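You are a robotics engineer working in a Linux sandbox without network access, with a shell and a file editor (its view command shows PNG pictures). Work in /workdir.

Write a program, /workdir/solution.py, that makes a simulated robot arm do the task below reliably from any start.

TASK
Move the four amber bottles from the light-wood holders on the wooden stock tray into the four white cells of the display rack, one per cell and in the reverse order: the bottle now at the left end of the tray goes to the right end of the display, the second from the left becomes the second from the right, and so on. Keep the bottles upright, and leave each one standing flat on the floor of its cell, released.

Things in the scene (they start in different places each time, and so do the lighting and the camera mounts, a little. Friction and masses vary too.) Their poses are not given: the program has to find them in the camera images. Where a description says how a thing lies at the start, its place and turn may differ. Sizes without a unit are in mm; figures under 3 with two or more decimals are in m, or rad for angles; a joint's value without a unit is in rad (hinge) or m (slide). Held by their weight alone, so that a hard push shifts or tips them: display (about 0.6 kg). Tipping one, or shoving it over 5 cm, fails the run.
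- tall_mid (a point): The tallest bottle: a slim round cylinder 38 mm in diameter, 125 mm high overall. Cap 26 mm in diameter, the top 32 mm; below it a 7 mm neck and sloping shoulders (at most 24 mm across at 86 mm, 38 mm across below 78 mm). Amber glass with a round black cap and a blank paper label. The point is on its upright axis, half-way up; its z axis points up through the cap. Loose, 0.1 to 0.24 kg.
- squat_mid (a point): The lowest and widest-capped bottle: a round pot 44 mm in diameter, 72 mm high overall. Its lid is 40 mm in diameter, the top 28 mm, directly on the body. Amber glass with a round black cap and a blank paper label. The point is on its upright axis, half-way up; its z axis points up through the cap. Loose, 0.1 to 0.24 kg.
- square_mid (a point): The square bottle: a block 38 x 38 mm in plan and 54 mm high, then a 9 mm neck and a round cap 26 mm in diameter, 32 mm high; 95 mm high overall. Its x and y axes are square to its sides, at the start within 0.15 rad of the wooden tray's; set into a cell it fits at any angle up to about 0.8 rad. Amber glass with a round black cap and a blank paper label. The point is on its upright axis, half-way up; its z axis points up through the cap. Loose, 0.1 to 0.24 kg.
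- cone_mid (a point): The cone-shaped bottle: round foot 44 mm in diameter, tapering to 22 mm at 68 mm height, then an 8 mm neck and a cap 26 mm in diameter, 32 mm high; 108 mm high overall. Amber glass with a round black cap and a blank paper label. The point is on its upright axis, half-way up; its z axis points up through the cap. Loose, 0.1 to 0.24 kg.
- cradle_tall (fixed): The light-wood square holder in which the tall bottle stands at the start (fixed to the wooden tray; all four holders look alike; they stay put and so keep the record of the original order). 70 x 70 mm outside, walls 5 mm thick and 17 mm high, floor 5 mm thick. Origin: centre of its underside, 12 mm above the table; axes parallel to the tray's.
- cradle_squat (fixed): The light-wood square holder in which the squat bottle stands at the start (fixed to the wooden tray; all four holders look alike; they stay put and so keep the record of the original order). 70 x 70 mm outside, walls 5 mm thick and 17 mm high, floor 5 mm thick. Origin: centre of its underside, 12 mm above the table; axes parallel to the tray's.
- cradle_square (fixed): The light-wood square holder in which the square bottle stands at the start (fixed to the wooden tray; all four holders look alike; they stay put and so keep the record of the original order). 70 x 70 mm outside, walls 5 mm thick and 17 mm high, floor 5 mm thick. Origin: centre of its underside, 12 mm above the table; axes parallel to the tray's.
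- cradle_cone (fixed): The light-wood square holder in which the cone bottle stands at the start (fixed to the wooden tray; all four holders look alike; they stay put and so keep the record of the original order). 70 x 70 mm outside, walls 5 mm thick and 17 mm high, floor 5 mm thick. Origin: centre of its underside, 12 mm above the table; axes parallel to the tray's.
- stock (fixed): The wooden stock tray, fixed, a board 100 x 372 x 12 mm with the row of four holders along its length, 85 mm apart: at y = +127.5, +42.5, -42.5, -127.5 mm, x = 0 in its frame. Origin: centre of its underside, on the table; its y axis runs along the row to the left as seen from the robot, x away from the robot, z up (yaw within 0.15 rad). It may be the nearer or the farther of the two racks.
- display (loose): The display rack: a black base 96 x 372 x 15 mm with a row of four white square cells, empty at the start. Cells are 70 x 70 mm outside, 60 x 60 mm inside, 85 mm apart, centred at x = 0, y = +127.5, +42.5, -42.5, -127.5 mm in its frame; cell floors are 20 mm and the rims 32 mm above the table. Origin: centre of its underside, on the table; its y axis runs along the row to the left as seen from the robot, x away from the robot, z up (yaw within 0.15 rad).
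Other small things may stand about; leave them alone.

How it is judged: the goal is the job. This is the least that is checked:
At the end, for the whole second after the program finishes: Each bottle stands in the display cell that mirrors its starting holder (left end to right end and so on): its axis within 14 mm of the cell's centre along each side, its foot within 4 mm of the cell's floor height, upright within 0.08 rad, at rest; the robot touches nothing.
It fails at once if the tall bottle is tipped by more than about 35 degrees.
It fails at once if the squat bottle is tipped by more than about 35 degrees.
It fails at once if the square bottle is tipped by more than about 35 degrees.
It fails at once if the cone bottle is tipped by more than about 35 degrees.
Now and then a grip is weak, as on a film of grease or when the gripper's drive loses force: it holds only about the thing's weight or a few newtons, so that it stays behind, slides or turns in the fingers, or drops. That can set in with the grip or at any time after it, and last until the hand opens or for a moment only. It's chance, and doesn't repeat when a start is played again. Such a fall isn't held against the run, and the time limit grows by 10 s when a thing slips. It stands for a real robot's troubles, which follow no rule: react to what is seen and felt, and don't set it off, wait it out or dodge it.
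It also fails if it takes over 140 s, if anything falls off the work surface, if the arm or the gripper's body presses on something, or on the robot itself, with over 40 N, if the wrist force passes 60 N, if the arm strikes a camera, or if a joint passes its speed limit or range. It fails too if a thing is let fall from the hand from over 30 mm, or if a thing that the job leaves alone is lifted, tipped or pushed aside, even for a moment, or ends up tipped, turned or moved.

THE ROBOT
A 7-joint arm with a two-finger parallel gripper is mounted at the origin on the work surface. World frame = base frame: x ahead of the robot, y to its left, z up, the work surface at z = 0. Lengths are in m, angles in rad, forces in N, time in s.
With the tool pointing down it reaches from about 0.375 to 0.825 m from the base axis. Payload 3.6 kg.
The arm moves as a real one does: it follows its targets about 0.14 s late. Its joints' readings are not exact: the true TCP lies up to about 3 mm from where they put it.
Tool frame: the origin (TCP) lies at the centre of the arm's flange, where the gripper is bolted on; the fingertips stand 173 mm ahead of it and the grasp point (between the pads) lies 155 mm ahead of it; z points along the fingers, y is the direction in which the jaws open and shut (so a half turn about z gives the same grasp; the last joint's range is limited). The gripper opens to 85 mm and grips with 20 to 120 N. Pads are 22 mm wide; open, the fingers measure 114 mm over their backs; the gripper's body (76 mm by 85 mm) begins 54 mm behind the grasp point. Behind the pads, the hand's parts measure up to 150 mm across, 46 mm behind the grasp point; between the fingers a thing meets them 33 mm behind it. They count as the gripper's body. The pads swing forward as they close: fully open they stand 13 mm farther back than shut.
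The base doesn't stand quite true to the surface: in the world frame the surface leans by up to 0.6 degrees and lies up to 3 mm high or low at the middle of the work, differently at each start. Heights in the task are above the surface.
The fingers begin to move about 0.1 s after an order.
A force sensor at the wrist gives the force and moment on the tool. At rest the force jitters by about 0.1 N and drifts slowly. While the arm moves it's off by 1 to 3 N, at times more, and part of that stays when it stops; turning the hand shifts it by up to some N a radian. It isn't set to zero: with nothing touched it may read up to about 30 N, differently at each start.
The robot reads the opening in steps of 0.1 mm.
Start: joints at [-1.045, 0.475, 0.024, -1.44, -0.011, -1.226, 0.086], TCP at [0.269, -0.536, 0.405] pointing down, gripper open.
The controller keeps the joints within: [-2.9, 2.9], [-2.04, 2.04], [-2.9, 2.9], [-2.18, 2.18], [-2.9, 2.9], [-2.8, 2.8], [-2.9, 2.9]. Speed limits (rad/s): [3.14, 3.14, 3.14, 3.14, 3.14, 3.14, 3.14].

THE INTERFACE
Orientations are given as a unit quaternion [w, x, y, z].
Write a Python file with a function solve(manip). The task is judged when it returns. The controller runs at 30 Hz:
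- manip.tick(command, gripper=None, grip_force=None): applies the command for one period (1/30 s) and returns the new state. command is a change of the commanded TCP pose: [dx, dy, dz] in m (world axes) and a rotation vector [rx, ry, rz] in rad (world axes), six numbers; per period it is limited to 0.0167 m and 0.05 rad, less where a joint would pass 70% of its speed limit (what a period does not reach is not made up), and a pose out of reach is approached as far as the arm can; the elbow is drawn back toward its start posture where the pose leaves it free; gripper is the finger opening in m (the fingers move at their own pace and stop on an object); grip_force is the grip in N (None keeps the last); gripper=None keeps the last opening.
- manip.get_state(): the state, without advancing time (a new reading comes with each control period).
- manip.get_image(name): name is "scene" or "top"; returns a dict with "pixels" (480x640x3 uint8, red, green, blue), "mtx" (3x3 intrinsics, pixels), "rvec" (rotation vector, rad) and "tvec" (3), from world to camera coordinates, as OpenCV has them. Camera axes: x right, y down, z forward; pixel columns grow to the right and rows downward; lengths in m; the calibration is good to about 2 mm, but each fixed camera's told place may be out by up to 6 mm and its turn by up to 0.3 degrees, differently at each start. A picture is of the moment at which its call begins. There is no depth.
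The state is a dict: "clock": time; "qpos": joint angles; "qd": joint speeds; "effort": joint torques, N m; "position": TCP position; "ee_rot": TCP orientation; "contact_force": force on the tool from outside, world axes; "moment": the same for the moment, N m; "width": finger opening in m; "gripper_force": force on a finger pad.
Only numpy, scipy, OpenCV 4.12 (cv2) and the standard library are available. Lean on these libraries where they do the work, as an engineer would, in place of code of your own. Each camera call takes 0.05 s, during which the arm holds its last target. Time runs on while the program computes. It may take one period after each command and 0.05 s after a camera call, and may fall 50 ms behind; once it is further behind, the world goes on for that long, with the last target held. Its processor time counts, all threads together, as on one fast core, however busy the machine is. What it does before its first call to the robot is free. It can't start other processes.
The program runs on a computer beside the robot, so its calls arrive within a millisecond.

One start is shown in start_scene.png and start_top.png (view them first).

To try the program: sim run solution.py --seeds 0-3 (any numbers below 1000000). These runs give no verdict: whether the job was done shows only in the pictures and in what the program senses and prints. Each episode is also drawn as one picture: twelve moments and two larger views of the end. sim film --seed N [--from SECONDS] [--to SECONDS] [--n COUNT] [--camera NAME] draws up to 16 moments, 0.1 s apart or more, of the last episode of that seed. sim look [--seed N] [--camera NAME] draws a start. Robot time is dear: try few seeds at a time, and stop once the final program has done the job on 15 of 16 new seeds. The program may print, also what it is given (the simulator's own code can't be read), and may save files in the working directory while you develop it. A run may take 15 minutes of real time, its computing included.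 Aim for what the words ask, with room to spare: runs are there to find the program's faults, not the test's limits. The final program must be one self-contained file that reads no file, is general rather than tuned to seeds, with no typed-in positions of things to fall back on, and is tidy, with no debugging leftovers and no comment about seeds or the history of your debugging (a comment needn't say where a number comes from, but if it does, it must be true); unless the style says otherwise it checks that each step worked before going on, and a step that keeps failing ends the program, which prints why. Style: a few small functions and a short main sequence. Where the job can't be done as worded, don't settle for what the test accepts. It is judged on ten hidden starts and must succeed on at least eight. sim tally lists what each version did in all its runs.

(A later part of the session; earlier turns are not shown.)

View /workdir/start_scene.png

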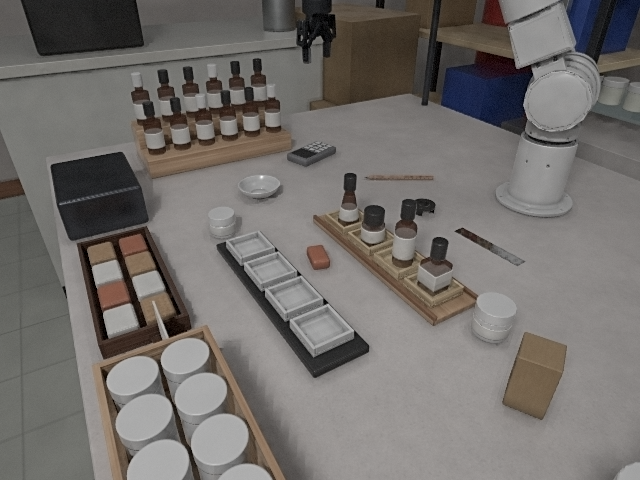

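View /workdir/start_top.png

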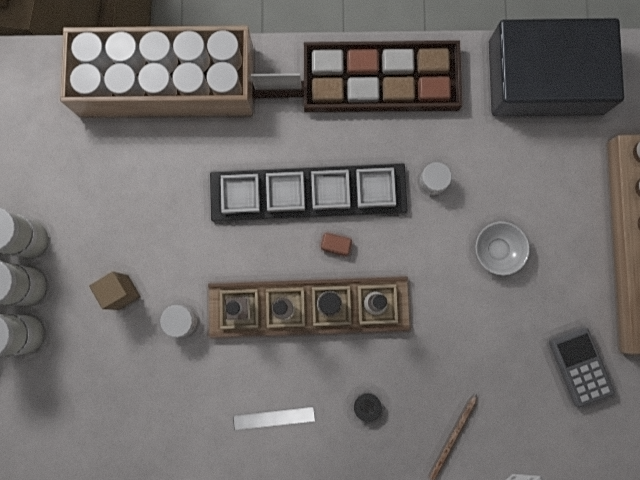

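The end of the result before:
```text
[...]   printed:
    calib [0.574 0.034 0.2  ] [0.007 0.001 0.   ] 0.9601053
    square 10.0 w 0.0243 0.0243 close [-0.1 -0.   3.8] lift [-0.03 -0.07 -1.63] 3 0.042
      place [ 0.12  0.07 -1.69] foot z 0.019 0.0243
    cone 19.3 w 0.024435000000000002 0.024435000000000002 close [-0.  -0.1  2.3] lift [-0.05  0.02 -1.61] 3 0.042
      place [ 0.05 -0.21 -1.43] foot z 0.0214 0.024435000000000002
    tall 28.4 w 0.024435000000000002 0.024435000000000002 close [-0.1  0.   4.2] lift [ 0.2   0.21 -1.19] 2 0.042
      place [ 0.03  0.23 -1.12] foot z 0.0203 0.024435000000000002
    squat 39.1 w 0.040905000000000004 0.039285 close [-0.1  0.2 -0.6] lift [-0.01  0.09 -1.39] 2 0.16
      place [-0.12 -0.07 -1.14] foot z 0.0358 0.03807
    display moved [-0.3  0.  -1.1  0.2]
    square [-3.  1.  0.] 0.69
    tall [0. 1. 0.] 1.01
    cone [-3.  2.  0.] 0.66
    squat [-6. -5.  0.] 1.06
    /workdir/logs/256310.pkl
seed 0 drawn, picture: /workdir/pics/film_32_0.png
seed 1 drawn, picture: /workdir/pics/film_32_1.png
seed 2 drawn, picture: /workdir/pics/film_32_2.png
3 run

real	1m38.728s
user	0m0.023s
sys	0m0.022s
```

View /workdir/pics/film_32_2.png

```bash
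cd /workdir; cat > lg.py <<'E'
import pickle,sys,numpy as np
from scipy.spatial.transform import Rotation as R
log,ims=pickle.load(open(f'logs/{sys.argv[1]}.pkl','rb'))
a,b=map(float,sys.argv[2:4]); st=int(sys.argv[4]) if len(sys.argv)>4 else 1
L=[s for s in log if a<=s['clock']<=b]; f0=L[0]['contact_force']; m0=L[0]['moment']
np.set_printoptions(suppress=True,linewidth=200,formatter={'float':lambda x:'%6.1f'%x})
for s in L[::st]:
    p=s['position']+R.from_quat(s['ee_rot'],scalar_first=True).apply([0,0,.173])
    print('%.2f'%s['clock'],p*1000,s['contact_force']-f0,(s['moment']-m0)*100,'w %.1f g %.1f'%(s['width']*1000,s['gripper_force']))
E
python3 lg.py 256310 35.8 50.5 4; echo; python3 lg.py 85926 18.4 27.5 3
```

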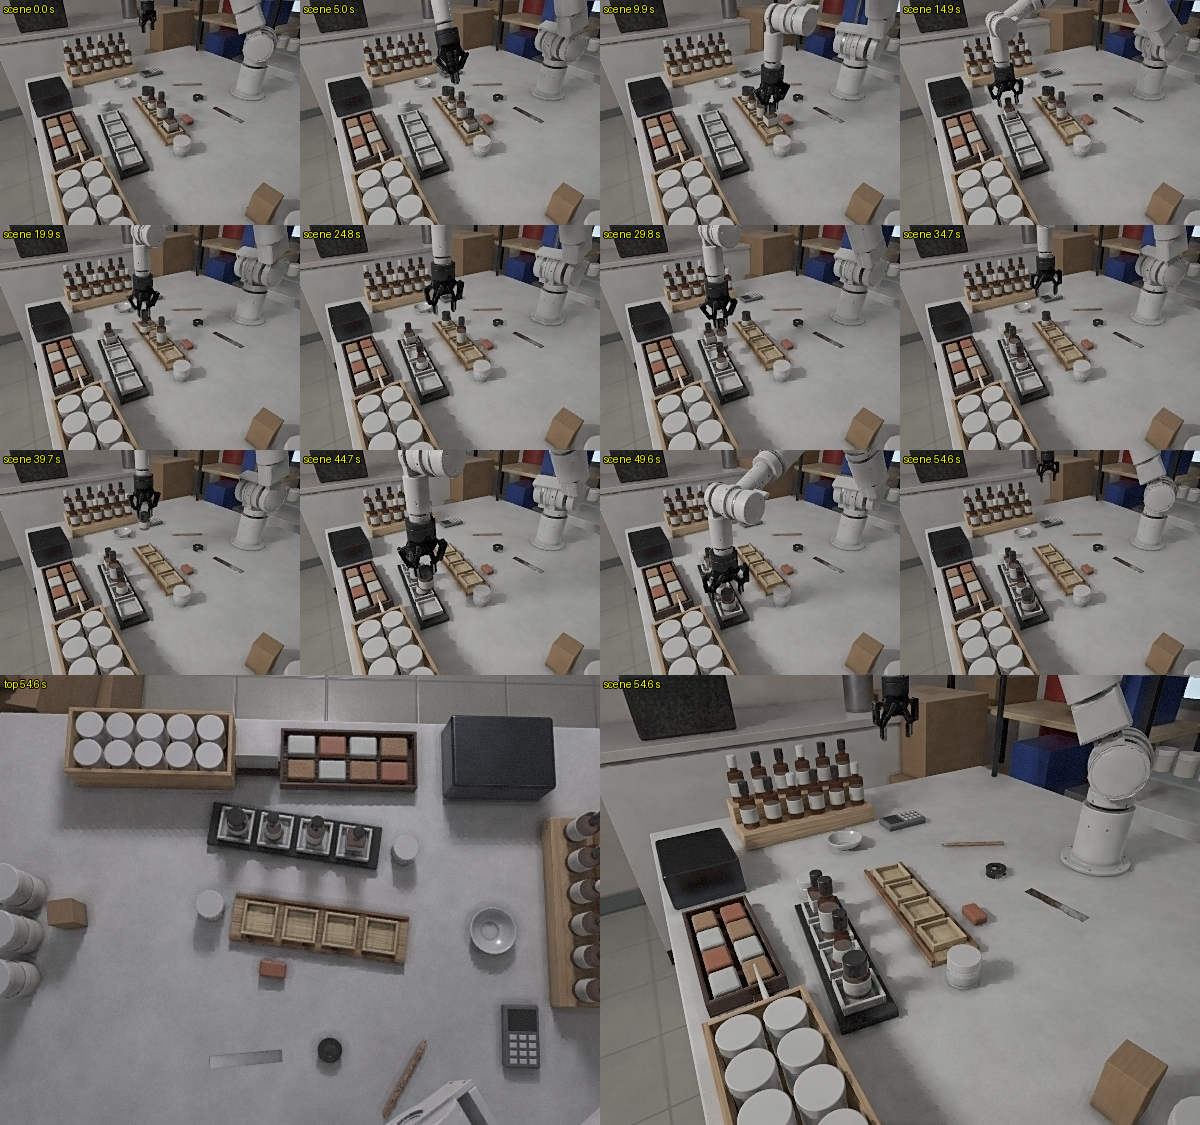

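```text
35.83 [ 485.1 -182.6   47.6] [   0.0    0.0    0.0] [   0.0    0.0    0.0] w 74.0 g 0.0
35.96 [ 485.1 -182.5   47.4] [  -0.1   -0.0   -0.2] [  -0.2    0.3   -0.1] w 70.5 g 0.0
36.09 [ 485.1 -182.4   47.2] [  -0.3    0.4   -0.2] [  -0.0    0.2    0.1] w 51.2 g 0.0
36.23 [ 486.4 -183.1   47.7] [   0.0    2.1   13.4] [  33.4  -20.2   -0.2] w 40.9 g 60.8
36.36 [ 486.3 -183.0   47.3] [  -0.4   -0.0    1.2] [  -2.4   -7.1   -0.0] w 40.9 g 63.1
36.49 [ 485.9 -182.9   47.1] [  -0.5    0.2   -0.5] [   2.3   -3.9   -0.1] w 42.9 g 11.6
36.62 [ 485.3 -182.7   47.1] [  -0.1   -0.2   -0.2] [  -1.4   -7.6    0.0] w 42.9 g 11.3
36.76 [ 483.9 -182.2   47.2] [   0.0    0.1   -0.1] [  -2.5  -10.4   -0.3] w 42.9 g 11.3
36.89 [ 482.7 -181.6   51.2] [   0.2   -0.4   -1.2] [  -1.1  -11.0    0.2] w 42.9 g 7.8
37.02 [ 483.6 -181.7   61.6] [  -0.2    0.7   -1.9] [   1.1    0.2    0.2] w 39.3 g 12.4
37.16 [ 484.3 -181.8   72.9] [   0.3   -0.4   -2.4] [   0.3   -1.3   -0.2] w 39.3 g 12.4
37.29 [ 484.7 -182.1   84.1] [   0.1   -0.3   -1.5] [  -0.4   -0.9   -0.5] w 39.3 g 12.4
37.42 [ 484.9 -182.2   95.0] [  -0.8    0.6   -1.8] [   0.3   -0.6   -0.1] w 39.3 g 11.4
37.56 [ 485.0 -182.3  105.7] [  -0.5    0.2   -1.7] [   0.4   -1.0   -0.3] w 39.3 g 11.3
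37.69 [ 485.0 -182.3  116.3] [  -0.9   -0.3   -1.8] [  -0.1   -1.0    0.2] w 39.3 g 11.3
37.83 [ 485.0 -182.4  126.9] [   0.4    0.1   -1.7] [   0.3   -0.8    0.6] w 39.3 g 11.3
37.96 [ 485.0 -182.4  137.5] [  -0.3    0.2   -0.5] [   0.7   -1.0   -0.6] w 39.3 g 11.3
38.09 [ 485.0 -182.4  148.1] [  -0.5    0.1   -1.7] [   0.8   -0.5    0.6] w 39.3 g 11.3
38.23 [ 485.0 -182.5  158.7] [  -0.5   -0.1   -1.3] [   0.1   -0.2   -0.2] w 39.3 g 11.3
38.36 [ 484.9 -182.7  169.3] [  -0.0    0.5   -1.2] [   0.8   -1.0    0.5] w 39.3 g 11.3
38.49 [ 484.9 -182.8  179.5] [  -0.5   -0.2   -2.3] [   0.9   -1.0    0.1] w 39.3 g 11.3
38.62 [ 485.2 -182.3  186.8] [   0.2   -0.0   -1.8] [   0.5   -0.4   -0.4] w 39.3 g 11.3
38.76 [ 485.2 -181.9  189.6] [  -0.5    0.3   -1.9] [   0.6   -1.1   -0.2] w 39.3 g 11.3
38.89 [ 485.1 -182.0  190.1] [  -0.2    0.2   -1.9] [   0.2   -0.8   -0.7] w 39.3 g 11.3
39.02 [ 485.1 -182.2  190.2] [  -0.1    0.1   -1.6] [   0.6   -0.5   -0.8] w 39.3 g 11.3
39.16 [ 485.1 -182.3  190.2] [  -0.3    0.2   -1.8] [  -0.0   -1.2   -0.5] w 39.3 g 11.3
39.29 [ 485.2 -182.2  190.3] [  -0.3    0.1   -2.1] [   0.3   -0.2   -0.3] w 39.3 g 11.3
39.42 [ 486.7 -181.2  191.4] [  -0.1   -0.1   -1.9] [  -0.9    1.0   -0.3] w 39.3 g 11.3
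39.56 [ 492.8 -175.4  192.9] [  -1.3   -0.9   -1.8] [ -10.8    5.0    0.0] w 39.3 g 11.0
39.69 [ 507.9 -153.9  191.7] [   0.3    0.1   -1.8] [   0.2   -2.1   -0.0] w 38.1 g 63.6
39.83 [ 520.6 -136.3  191.0] [  -0.5   -0.1   -1.7] [  -1.8    0.5   -0.3] w 38.1 g 63.6
39.96 [ 532.5 -121.7  190.6] [  -0.8    0.5   -0.6] [   1.5   -0.5    0.1] w 38.1 g 63.6
40.09 [ 544.6 -107.0  190.4] [  -0.8   -0.0   -1.6] [   0.5   -0.4    0.3] w 38.1 g 63.6
40.23 [ 556.8  -92.0  190.3] [  -0.1   -0.3   -1.5] [   0.3   -0.2    0.1] w 38.1 g 63.6
40.36 [ 569.2  -76.6  190.3] [  -0.2    0.2   -2.3] [   0.2   -0.4   -0.3] w 38.1 g 63.6
40.49 [ 581.6  -61.1  190.3] [  -0.9    0.0   -1.9] [   0.7   -1.1    0.1] w 38.1 g 63.6
40.62 [ 594.0  -45.4  190.3] [   0.0    0.5   -1.4] [   0.9   -0.6    0.3] w 38.1 g 63.6
40.76 [ 606.4  -29.8  190.3] [   0.2    1.3   -1.2] [   0.1   -0.7   -0.7] w 38.1 g 63.6
40.89 [ 618.8  -14.1  190.3] [   0.1    0.3   -1.9] [  -0.3   -0.8   -0.3] w 38.1 g 63.6
41.02 [ 631.2    1.5  190.3] [  -0.5    0.5   -2.2] [   0.2   -0.6   -0.0] w 38.1 g 63.6
41.16 [ 643.7   17.2  190.3] [  -0.4    0.6   -1.9] [   0.8   -0.8    0.1] w 38.1 g 63.6
41.29 [ 656.1   32.9  190.3] [  -0.7   -0.5   -1.6] [   0.4   -0.4    0.1] w 38.1 g 63.6
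41.42 [ 668.5   48.5  190.2] [  -0.4   -0.6   -2.7] [   0.4   -1.1    0.2] w 38.1 g 63.6
41.56 [ 680.9   64.2  190.2] [  -0.3   -1.5   -1.3] [   0.6   -0.5   -0.0] w 38.1 g 63.6
41.69 [ 693.3   79.8  190.2] [  -0.1   -0.3   -1.8] [   0.4   -0.3   -0.4] w 38.1 g 63.6
41.83 [ 705.6   95.4  190.1] [  -0.8   -0.1   -2.6] [   1.4   -0.8    0.4] w 38.1 g 63.6
41.96 [ 716.8  109.4  189.9] [   0.4    1.0   -1.7] [   3.4   -3.0   -0.2] w 38.1 g 63.6
42.09 [ 722.3  116.9  189.8] [  -0.4    0.6   -1.7] [   3.6   -2.8   -0.3] w 38.1 g 63.6
42.23 [ 723.9  118.4  190.2] [  -0.3   -0.1   -1.7] [   1.2   -1.4   -0.3] w 38.1 g 63.6
42.36 [ 724.2  118.4  190.4] [  -0.3   -0.0   -1.3] [   1.0   -0.5   -0.4] w 38.1 g 63.6
42.49 [ 724.2  118.4  190.4] [  -0.4    0.1   -1.6] [   0.7   -0.6   -0.1] w 38.1 g 63.6
42.62 [ 724.2  118.4  190.4] [  -0.4   -0.1   -1.7] [   0.6   -0.9    0.1] w 38.1 g 63.6
42.76 [ 724.1  118.7  190.3] [  -0.6    0.0   -1.6] [   0.2   -0.9   -0.4] w 38.1 g 63.6
42.89 [ 724.2  118.9  189.8] [  -0.2   -0.1   -1.5] [   0.0    0.9    0.4] w 38.1 g 63.6
43.02 [ 725.5  119.4  188.5] [   0.1   -0.1   -1.1] [   0.8   -3.6    0.0] w 38.1 g 63.6
43.16 [ 724.9  119.6  185.1] [  -0.6   -0.1   -1.2] [   0.6   -0.2    0.0] w 38.1 g 63.6
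43.29 [ 724.6  119.0  182.1] [  -0.6   -0.3   -1.6] [  -0.1   -0.7    0.2] w 38.1 g 63.6
43.42 [ 724.4  118.7  179.2] [   0.4    0.7   -2.0] [   0.7   -0.3   -0.4] w 38.1 g 63.6
43.56 [ 724.2  118.7  176.5] [  -0.4    0.0   -1.4] [   0.3   -0.2   -1.1] w 38.1 g 63.6
43.69 [ 724.2  118.7  173.7] [  -0.6    0.6   -1.6] [   0.4   -0.2   -0.4] w 38.1 g 63.6
43.83 [ 724.1  118.7  171.1] [   0.0    0.4   -1.6] [   0.2   -0.6   -0.1] w 38.1 g 63.6
43.96 [ 724.1  118.7  168.4] [  -0.1   -0.2   -2.0] [   0.7   -0.9   -0.1] w 38.1 g 63.6
44.09 [ 724.1  118.7  165.7] [   0.3   -0.2   -1.6] [   0.0   -0.4   -0.6] w 38.1 g 63.6
44.23 [ 724.1  118.7  163.1] [  -0.6   -0.1   -1.7] [   0.6   -1.1   -0.0] w 38.1 g 63.6
44.36 [ 724.1  118.7  160.4] [  -0.4    0.1   -1.6] [  -0.3   -0.6   -0.1] w 38.1 g 63.6
44.49 [ 724.1  118.7  157.7] [  -0.1   -0.0   -1.6] [   0.2   -0.4    0.7] w 38.1 g 63.6
44.62 [ 724.1  118.7  155.1] [  -0.8    0.2   -1.8] [   0.1   -0.1   -0.2] w 38.1 g 63.6
44.76 [ 724.1  118.7  152.4] [  -0.1    0.2   -1.3] [   0.1   -0.7    0.2] w 38.1 g 63.6
44.89 [ 724.1  118.7  149.8] [  -0.8    0.2   -1.4] [   0.1   -0.1   -0.8] w 38.1 g 63.6
45.02 [ 724.1  118.7  147.1] [  -0.3   -0.0   -2.1] [   0.7   -0.3   -0.6] w 38.1 g 63.6
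45.16 [ 724.1  118.7  144.5] [  -0.3    0.4   -1.7] [   0.5   -1.2   -0.3] w 38.1 g 63.6
45.29 [ 724.1  118.7  141.8] [  -0.3    0.6   -1.8] [   0.0   -0.4   -0.2] w 38.1 g 63.6
45.42 [ 724.1  118.7  139.2] [  -0.2    0.1   -1.7] [   0.4   -1.1   -0.7] w 38.1 g 63.6
45.56 [ 724.1  118.7  136.5] [  -0.1   -0.3   -1.6] [  -0.1   -0.5    0.6] w 38.1 g 63.6
45.69 [ 724.1  118.7  133.9] [  -0.3   -0.3   -1.6] [   0.5   -1.0   -0.1] w 38.1 g 63.6
45.83 [ 724.1  118.7  131.2] [  -0.6    0.1   -1.6] [   0.4   -0.4    0.1] w 38.1 g 63.6
45.96 [ 724.1  118.7  128.6] [  -0.3    0.2   -1.8] [  -0.2    0.1   -0.3] w 38.1 g 63.6
46.09 [ 724.1  118.7  125.9] [  -0.4   -0.1   -1.6] [   0.0   -1.0    0.3] w 38.1 g 63.6
46.23 [ 724.1  118.7  123.2] [  -0.1    0.4   -1.9] [   0.6   -0.1    0.0] w 38.1 g 63.6
46.36 [ 724.1  118.7  120.6] [  -0.1   -0.1   -2.1] [  -0.0   -0.6   -0.2] w 38.1 g 63.6
46.49 [ 724.1  118.7  117.9] [  -0.3    0.1   -1.4] [   0.7   -0.2   -0.0] w 38.1 g 63.6
46.62 [ 724.1  118.7  115.3] [  -0.5   -0.1   -2.1] [  -0.4   -0.9   -0.1] w 38.1 g 63.6
46.76 [ 724.1  118.7  112.6] [  -0.7    0.2   -1.7] [   0.6   -0.5   -0.1] w 38.1 g 63.6
46.89 [ 724.1  118.7  110.0] [  -0.1   -0.1   -1.5] [   0.5   -0.4   -0.3] w 38.1 g 63.6
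47.02 [ 724.1  118.7  107.3] [   0.0    0.2   -1.7] [   0.1   -0.3    0.2] w 38.1 g 63.6
47.16 [ 724.1  118.7  104.7] [  -0.7    0.1   -2.2] [   0.2   -1.3    0.1] w 38.1 g 63.6
47.29 [ 724.1  118.7  102.0] [  -0.2    0.0   -2.0] [   0.4   -0.7   -0.1] w 38.1 g 63.6
47.42 [ 724.1  118.7   99.3] [  -0.3   -0.3   -1.4] [   0.2   -0.3   -0.1] w 38.1 g 63.6
47.56 [ 724.1  118.7   96.7] [  -0.4   -0.0   -1.5] [  -0.1   -0.5   -0.1] w 38.1 g 63.6
47.69 [ 724.1  118.7   94.0] [  -0.2    0.3   -1.6] [   0.5   -0.6   -0.5] w 38.1 g 63.6
47.83 [ 724.1  118.7   91.4] [  -0.4   -0.3   -1.4] [   0.2   -1.0    0.1] w 38.1 g 63.6
47.96 [ 724.1  118.7   88.7] [  -0.1    0.1   -1.9] [  -0.0   -0.5   -0.3] w 38.1 g 63.6
48.09 [ 724.1  118.7   86.1] [  -0.1   -0.1   -1.6] [  -0.0   -1.0   -0.3] w 38.1 g 63.6
48.23 [ 724.1  118.7   83.4] [  -0.2   -0.0   -1.7] [  -0.1   -0.6   -0.0] w 38.1 g 63.6
48.36 [ 724.1  118.7   80.8] [  -0.0   -0.0   -1.6] [   0.3   -0.4   -0.9] w 38.1 g 63.6
48.49 [ 724.1  118.7   78.1] [  -0.2   -0.0   -1.4] [   0.5    0.0    0.5] w 38.1 g 63.6
48.62 [ 724.1  118.7   75.5] [  -0.7    0.5   -1.9] [   0.3   -0.5    0.5] w 38.1 g 63.6
48.76 [ 724.1  118.7   72.8] [  -0.0    0.3   -2.0] [   0.5   -0.8   -0.0] w 38.1 g 63.6
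48.89 [ 724.1  118.7   70.1] [  -0.3    0.2   -1.8] [  -0.3   -0.7   -0.1] w 38.1 g 63.6
49.02 [ 724.1  118.8   67.5] [  -0.2    0.2   -1.7] [   0.0   -1.2   -0.1] w 38.1 g 63.6
49.16 [ 724.1  118.5   65.8] [  -0.6    0.4    5.6] [   9.4    3.4   -0.1] w 38.1 g 64.4
49.29 [ 723.9  118.5   64.0] [   0.0    0.3   -0.8] [  -0.4   -1.9   -0.5] w 46.4 g 0.0
49.42 [ 723.8  118.5   62.9] [  -0.3    0.2   -0.1] [  -0.5   -0.4    0.3] w 65.9 g 0.0
49.56 [ 723.9  118.7   62.8] [  -0.2    0.2   -0.3] [  -0.1   -1.3    0.1] w 74.0 g 0.0
49.69 [ 724.0  118.8   62.8] [  -0.3    0.3   -0.3] [  -1.0   -0.6    0.0] w 74.0 g 0.0
49.83 [ 724.0  118.8   62.8] [  -0.4    0.2   -0.4] [  -1.0   -0.6   -0.8] w 74.0 g 0.0
49.96 [ 721.0  117.9   64.6] [  -0.1   -0.5   -2.1] [  -0.4    1.4   -0.0] w 74.0 g 0.0
50.09 [ 721.0  118.1   92.3] [   0.1   -0.6   -1.6] [  -0.7   -1.1    0.2] w 74.0 g 0.0
50.23 [ 721.7  118.1  136.5] [   1.1   -0.2    0.9] [   4.4   -3.2   -0.6] w 74.0 g 0.0
50.36 [ 714.7  106.3  174.8] [   1.2    1.5    1.9] [   9.7  -11.4   -0.2] w 74.0 g 0.0
50.49 [ 693.2   75.6  192.4] [   0.0    2.1   -0.9] [   5.2   -3.0    0.0] w 74.0 g 0.0

18.41 [ 565.5  186.2   71.8] [   0.0    0.0    0.0] [   0.0    0.0    0.0] w 74.0 g 0.0
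18.51 [ 565.4  186.3   59.3] [  -1.2    0.8   -0.0] [   0.4   -0.3    0.5] w 74.0 g 0.0
18.61 [ 565.4  186.3   51.4] [  -0.7    1.0   -0.2] [  -0.1   -0.9    0.6] w 74.0 g 0.0
18.71 [ 565.5  186.4   48.1] [  -0.7    0.1   -0.0] [   0.1   -0.1    1.0] w 74.0 g 0.0
18.81 [ 565.7  186.6   47.3] [  -0.6    0.5    0.0] [   0.0   -0.3    1.0] w 74.0 g 0.0
18.91 [ 565.7  186.6   47.2] [  -0.6    0.3    0.0] [   0.1    0.3    0.9] w 74.0 g 0.0
19.01 [ 565.7  186.7   47.1] [  -0.7    0.3    0.3] [  -0.1   -0.3    1.3] w 74.0 g 0.0
19.11 [ 565.6  186.7   47.0] [  -0.9    0.2    0.1] [  -0.3   -0.5    1.4] w 65.9 g 0.0
19.21 [ 565.6  186.7   46.9] [  -0.8    0.4    0.1] [  -0.2   -0.3    0.3] w 51.2 g 0.0
19.31 [ 566.2  186.9   47.4] [  -0.1    0.7   15.0] [   5.1   11.7    0.8] w 41.2 g 61.9
19.41 [ 566.2  186.9   47.4] [  -0.6    1.6   17.2] [  22.0   15.0    1.2] w 41.2 g 62.2
19.51 [ 566.2  186.9   47.4] [  -0.6    1.5   16.5] [  20.8   13.5    1.2] w 41.2 g 62.1
19.61 [ 566.2  186.9   47.4] [  -0.6    0.9   16.3] [  11.5    8.7    1.3] w 41.2 g 62.1
19.71 [ 566.2  186.9   47.4] [  -0.7    1.0   16.6] [  14.9    9.7    2.4] w 41.2 g 62.1
19.81 [ 566.2  186.9   47.4] [  -0.1    0.2    9.1] [   3.7    0.6    2.4] w 41.2 g 61.4
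19.91 [ 563.5  186.2   48.6] [  -0.7    0.6   -2.5] [  -0.3    0.7    1.0] w 41.0 g 60.7
20.01 [ 562.1  185.6   55.1] [  -1.1    0.4   -1.9] [  -0.7    0.6    0.8] w 41.0 g 60.8
20.11 [ 563.8  186.1   62.9] [  -1.0    0.9   -1.6] [  -0.1   -1.2    0.7] w 41.0 g 60.8
20.21 [ 564.7  186.4   68.1] [  -1.0    1.0   -1.1] [  -0.3   -0.0    0.2] w 41.0 g 60.8
20.31 [ 565.0  186.5   70.4] [  -0.9    0.6   -1.8] [  -0.3    0.1    1.0] w 41.0 g 60.8
20.41 [ 565.2  186.5   71.2] [  -0.8    0.7   -1.9] [   0.1    0.1    0.5] w 41.0 g 60.8
20.51 [ 565.3  186.5   71.5] [  -0.6    0.7   -1.8] [   0.1    0.4    1.1] w 41.0 g 60.8
20.61 [ 565.4  186.6   71.6] [  -0.9    0.5   -1.8] [  -0.9    0.0    0.7] w 41.0 g 60.8
20.71 [ 565.5  186.6   71.7] [  -0.6    0.5   -1.9] [  -0.2    0.5    0.1] w 41.0 g 60.8
20.81 [ 565.5  186.6   71.9] [  -0.9    0.3   -1.7] [  -0.4    0.4    1.0] w 41.0 g 60.8
20.91 [ 565.8  186.7   72.9] [  -1.0    0.2   -1.6] [   0.0   -0.8    0.3] w 41.0 g 60.8
21.01 [ 561.8  185.0   72.8] [  -0.1    1.4   -1.4] [  -0.4   -3.5    0.6] w 41.0 g 60.8
21.11 [ 551.4  180.9   72.4] [  -0.6    0.9   -1.7] [  -1.0   -0.2    0.3] w 41.0 g 60.8
21.21 [ 539.1  176.5   72.5] [  -1.3    0.7   -2.0] [  -0.8   -0.4    0.4] w 41.0 g 60.8
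21.31 [ 525.3  172.8   72.6] [  -1.1    0.5   -1.8] [  -0.6    0.6    1.0] w 41.0 g 60.8
21.41 [ 510.8  169.8   72.7] [  -0.8   -0.1   -1.5] [  -1.3    0.1    0.7] w 41.0 g 60.8
21.51 [ 497.8  166.2   72.7] [  -1.8    2.2   -2.7] [  14.9    3.8    1.1] w 41.0 g 60.9
21.61 [ 489.1  156.0   72.8] [  -2.0    0.5   -1.3] [   3.5    1.2    1.6] w 41.0 g 60.9
21.71 [ 482.0  143.3   72.5] [  -1.3    0.7   -0.6] [   0.1    0.3    0.8] w 41.0 g 60.9
21.81 [ 475.6  129.5   72.3] [  -1.1    0.7   -0.7] [  -1.1    0.1    1.2] w 41.0 g 60.9
21.91 [ 469.3  115.8   72.1] [  -2.0   -0.2   -1.6] [  -0.6   -0.4    1.5] w 41.0 g 60.9
22.01 [ 463.0  102.2   72.0] [  -0.9    0.8   -2.2] [  -1.1   -0.3    1.8] w 41.0 g 60.9
22.11 [ 456.7   88.7   72.0] [  -0.6    1.3   -1.9] [  -0.3   -0.2    1.3] w 41.0 g 60.9
22.21 [ 450.5   75.3   72.0] [  -0.5    0.7   -1.7] [  -1.1   -0.7    2.7] w 41.0 g 60.9
22.31 [ 444.2   61.9   71.9] [  -0.4    0.3   -2.0] [  -0.9   -1.2    1.8] w 41.0 g 60.9
22.41 [ 437.9   48.5   71.9] [  -1.2    0.3   -2.0] [  -0.8   -0.1    2.7] w 41.0 g 60.9
22.51 [ 431.7   35.2   71.9] [  -1.3   -0.3   -1.2] [  -1.2    0.1    2.8] w 41.0 g 60.8
22.61 [ 425.4   21.8   71.9] [  -0.7    0.4   -1.2] [   0.2   -0.7    2.2] w 41.0 g 60.8
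22.71 [ 419.1    8.5   71.9] [  -1.5   -0.3   -1.5] [  -1.1   -0.1    2.9] w 41.0 g 60.8
22.81 [ 413.2   -4.3   71.9] [  -1.2    0.6   -1.4] [  -2.3    0.2    2.8] w 41.0 g 60.8
22.91 [ 408.4  -15.8   71.9] [  -1.0    0.6   -1.6] [  -2.1    1.2    2.6] w 41.0 g 60.8
23.01 [ 405.5  -22.6   71.9] [  -1.7   -0.5   -1.2] [ -11.9    4.5    2.3] w 41.0 g 60.8
23.11 [ 404.8  -22.9   71.9] [  -1.5    0.7   -1.7] [  -1.8   -0.1    2.7] w 41.0 g 60.8
23.21 [ 404.6  -23.1   71.8] [  -1.3    0.7   -1.5] [  -0.9   -0.5    2.6] w 41.0 g 60.8
23.31 [ 404.5  -23.2   71.8] [  -1.3    0.3   -1.6] [  -1.6   -0.6    3.1] w 41.0 g 60.8
23.41 [ 404.5  -23.0   71.8] [  -1.4    0.5   -1.4] [  -1.4   -0.0    2.6] w 41.0 g 60.8
23.51 [ 404.5  -22.8   71.8] [  -1.2    0.6   -1.5] [  -1.4   -0.9    2.7] w 41.0 g 60.8
23.61 [ 404.4  -22.5   71.8] [  -1.3    0.7   -1.6] [  -0.7   -1.2    2.7] w 41.0 g 60.8
23.71 [ 404.6  -22.4   71.7] [  -1.0    0.6   -1.6] [  -0.8   -0.8    3.0] w 41.0 g 60.8
23.81 [ 404.9  -22.3   71.5] [  -1.2    0.3   -1.5] [  -1.0   -0.5    2.9] w 41.0 g 60.8
23.91 [ 405.2  -22.2   70.7] [  -1.3    0.6   -1.5] [  -0.8   -1.1    2.8] w 41.0 g 60.8
24.01 [ 405.0  -22.1   68.5] [  -1.3    0.9   -1.5] [  -0.4   -0.6    2.5] w 41.0 g 60.8
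24.11 [ 404.8  -22.1   66.1] [  -1.4    0.5   -1.7] [  -1.4   -0.6    3.3] w 41.0 g 60.8
24.21 [ 404.6  -22.1   63.8] [  -1.4    0.4   -1.3] [  -0.7   -0.9    2.9] w 41.0 g 60.8
24.31 [ 404.5  -22.1   61.7] [  -1.1    0.3   -1.4] [  -0.3   -0.6    2.2] w 41.0 g 60.8
24.41 [ 404.5  -22.2   59.6] [  -1.3    0.7   -1.9] [   0.2   -0.5    2.3] w 41.0 g 60.8
24.51 [ 404.4  -22.4   57.6] [  -0.8    0.6   -1.8] [  -0.7   -0.9    2.5] w 41.0 g 60.8
24.61 [ 404.5  -22.4   55.6] [  -1.0    0.5   -1.5] [  -0.9   -1.2    2.9] w 41.0 g 60.8
24.71 [ 404.4  -22.4   53.6] [  -1.3    0.8   -1.8] [  -1.2   -0.3    3.0] w 41.0 g 60.8
24.81 [ 404.7  -22.4   52.1] [  -4.0    1.5   21.0] [  22.8   63.5    3.2] w 41.0 g 63.1
24.91 [ 405.5  -22.1   51.4] [  -1.2   -2.2    1.2] [ -20.0   -0.6    3.8] w 44.7 g 0.0
25.01 [ 405.2  -21.3   50.0] [  -0.8    0.3    0.1] [   0.0   -0.4    3.3] w 59.1 g 0.0
25.11 [ 404.9  -21.3   49.8] [  -1.1    0.5    0.4] [  -0.1   -1.1    2.7] w 73.0 g 0.0
25.21 [ 404.8  -21.6   49.7] [  -1.2    0.5    0.4] [   0.2   -0.7    2.6] w 74.0 g 0.0
25.31 [ 404.7  -21.9   49.7] [  -0.9    0.4    0.3] [  -0.3   -0.7    2.9] w 74.0 g 0.0
25.41 [ 404.7  -22.2   49.7] [  -1.2    0.5    0.1] [  -1.0   -1.0    2.7] w 74.0 g 0.0
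25.51 [ 404.7  -22.2   49.6] [  -0.7    0.8    0.0] [  -1.3   -2.7    2.2] w 61.2 g 0.0
25.61 [ 402.4  -22.2   51.5] [  -1.1    0.9   -0.9] [   1.1   -1.7    3.4] w 56.0 g 0.0
25.71 [ 399.9  -23.9   64.8] [  -0.7   -0.3   -1.7] [   0.8   -2.4    2.9] w 56.0 g 0.0
25.81 [ 400.7  -23.9   90.8] [  -1.8    1.1   -1.0] [   0.0   -1.1    2.8] w 56.0 g 0.0
25.91 [ 402.4  -23.3  124.4] [  -0.6    0.6    0.1] [  -1.8    0.0    2.8] w 56.0 g 0.0
26.01 [ 407.8  -20.3  156.1] [  -2.3    0.1    1.8] [  -4.0    5.5    2.7] w 56.0 g 0.0
26.11 [ 421.5  -12.0  177.5] [  -1.0   -0.1    0.3] [  -6.2    4.3    2.5] w 56.0 g 0.0
26.21 [ 444.9    3.7  188.1] [  -0.4   -0.0    0.6] [  -5.3    3.1    1.8] w 56.0 g 0.0
26.31 [ 473.7   26.5  189.8] [   0.1    0.5   -0.7] [  -0.5    0.6    2.2] w 56.0 g 0.0
26.41 [ 504.1   50.6  188.8] [  -2.1   -0.1   -0.4] [   0.2   -1.2    1.5] w 56.0 g 0.0
26.51 [ 534.2   74.2  187.0] [  -1.3    2.1   -0.8] [   7.4    0.4    0.7] w 56.0 g 0.0
26.61 [ 557.4   91.5  185.3] [   0.1    1.7   -0.8] [   4.5   -7.7    0.8] w 56.0 g 0.0
26.71 [ 570.4  101.5  184.1] [  -0.9    1.1    0.5] [   5.2   -5.5    0.4] w 56.0 g 0.0
26.81 [ 575.7  105.0  184.2] [  -0.5    0.5    0.4] [   0.6   -1.7    0.5] w 56.0 g 0.0
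26.91 [ 577.5  106.2  184.7] [  -0.8    0.5    0.4] [   0.4   -0.6    0.5] w 56.0 g 0.0
27.01 [ 578.1  106.8  184.9] [  -0.9    0.7    0.2] [   0.6    0.2    0.9] w 56.0 g 0.0
27.11 [ 578.4  107.3  184.9] [  -1.0    0.4    0.2] [   0.9    0.3    0.3] w 56.0 g 0.0
27.21 [ 578.5  107.1  184.6] [  -0.8    0.3    0.1] [   0.2   -0.5    0.5] w 56.0 g 0.0
27.31 [ 578.7  107.0  183.3] [  -1.0    0.3    0.6] [   0.2    1.0    0.6] w 56.0 g 0.0
27.41 [ 580.0  107.4  176.8] [  -0.6    0.8    1.1] [  -0.3   -1.8    0.4] w 56.0 g 0.0
```

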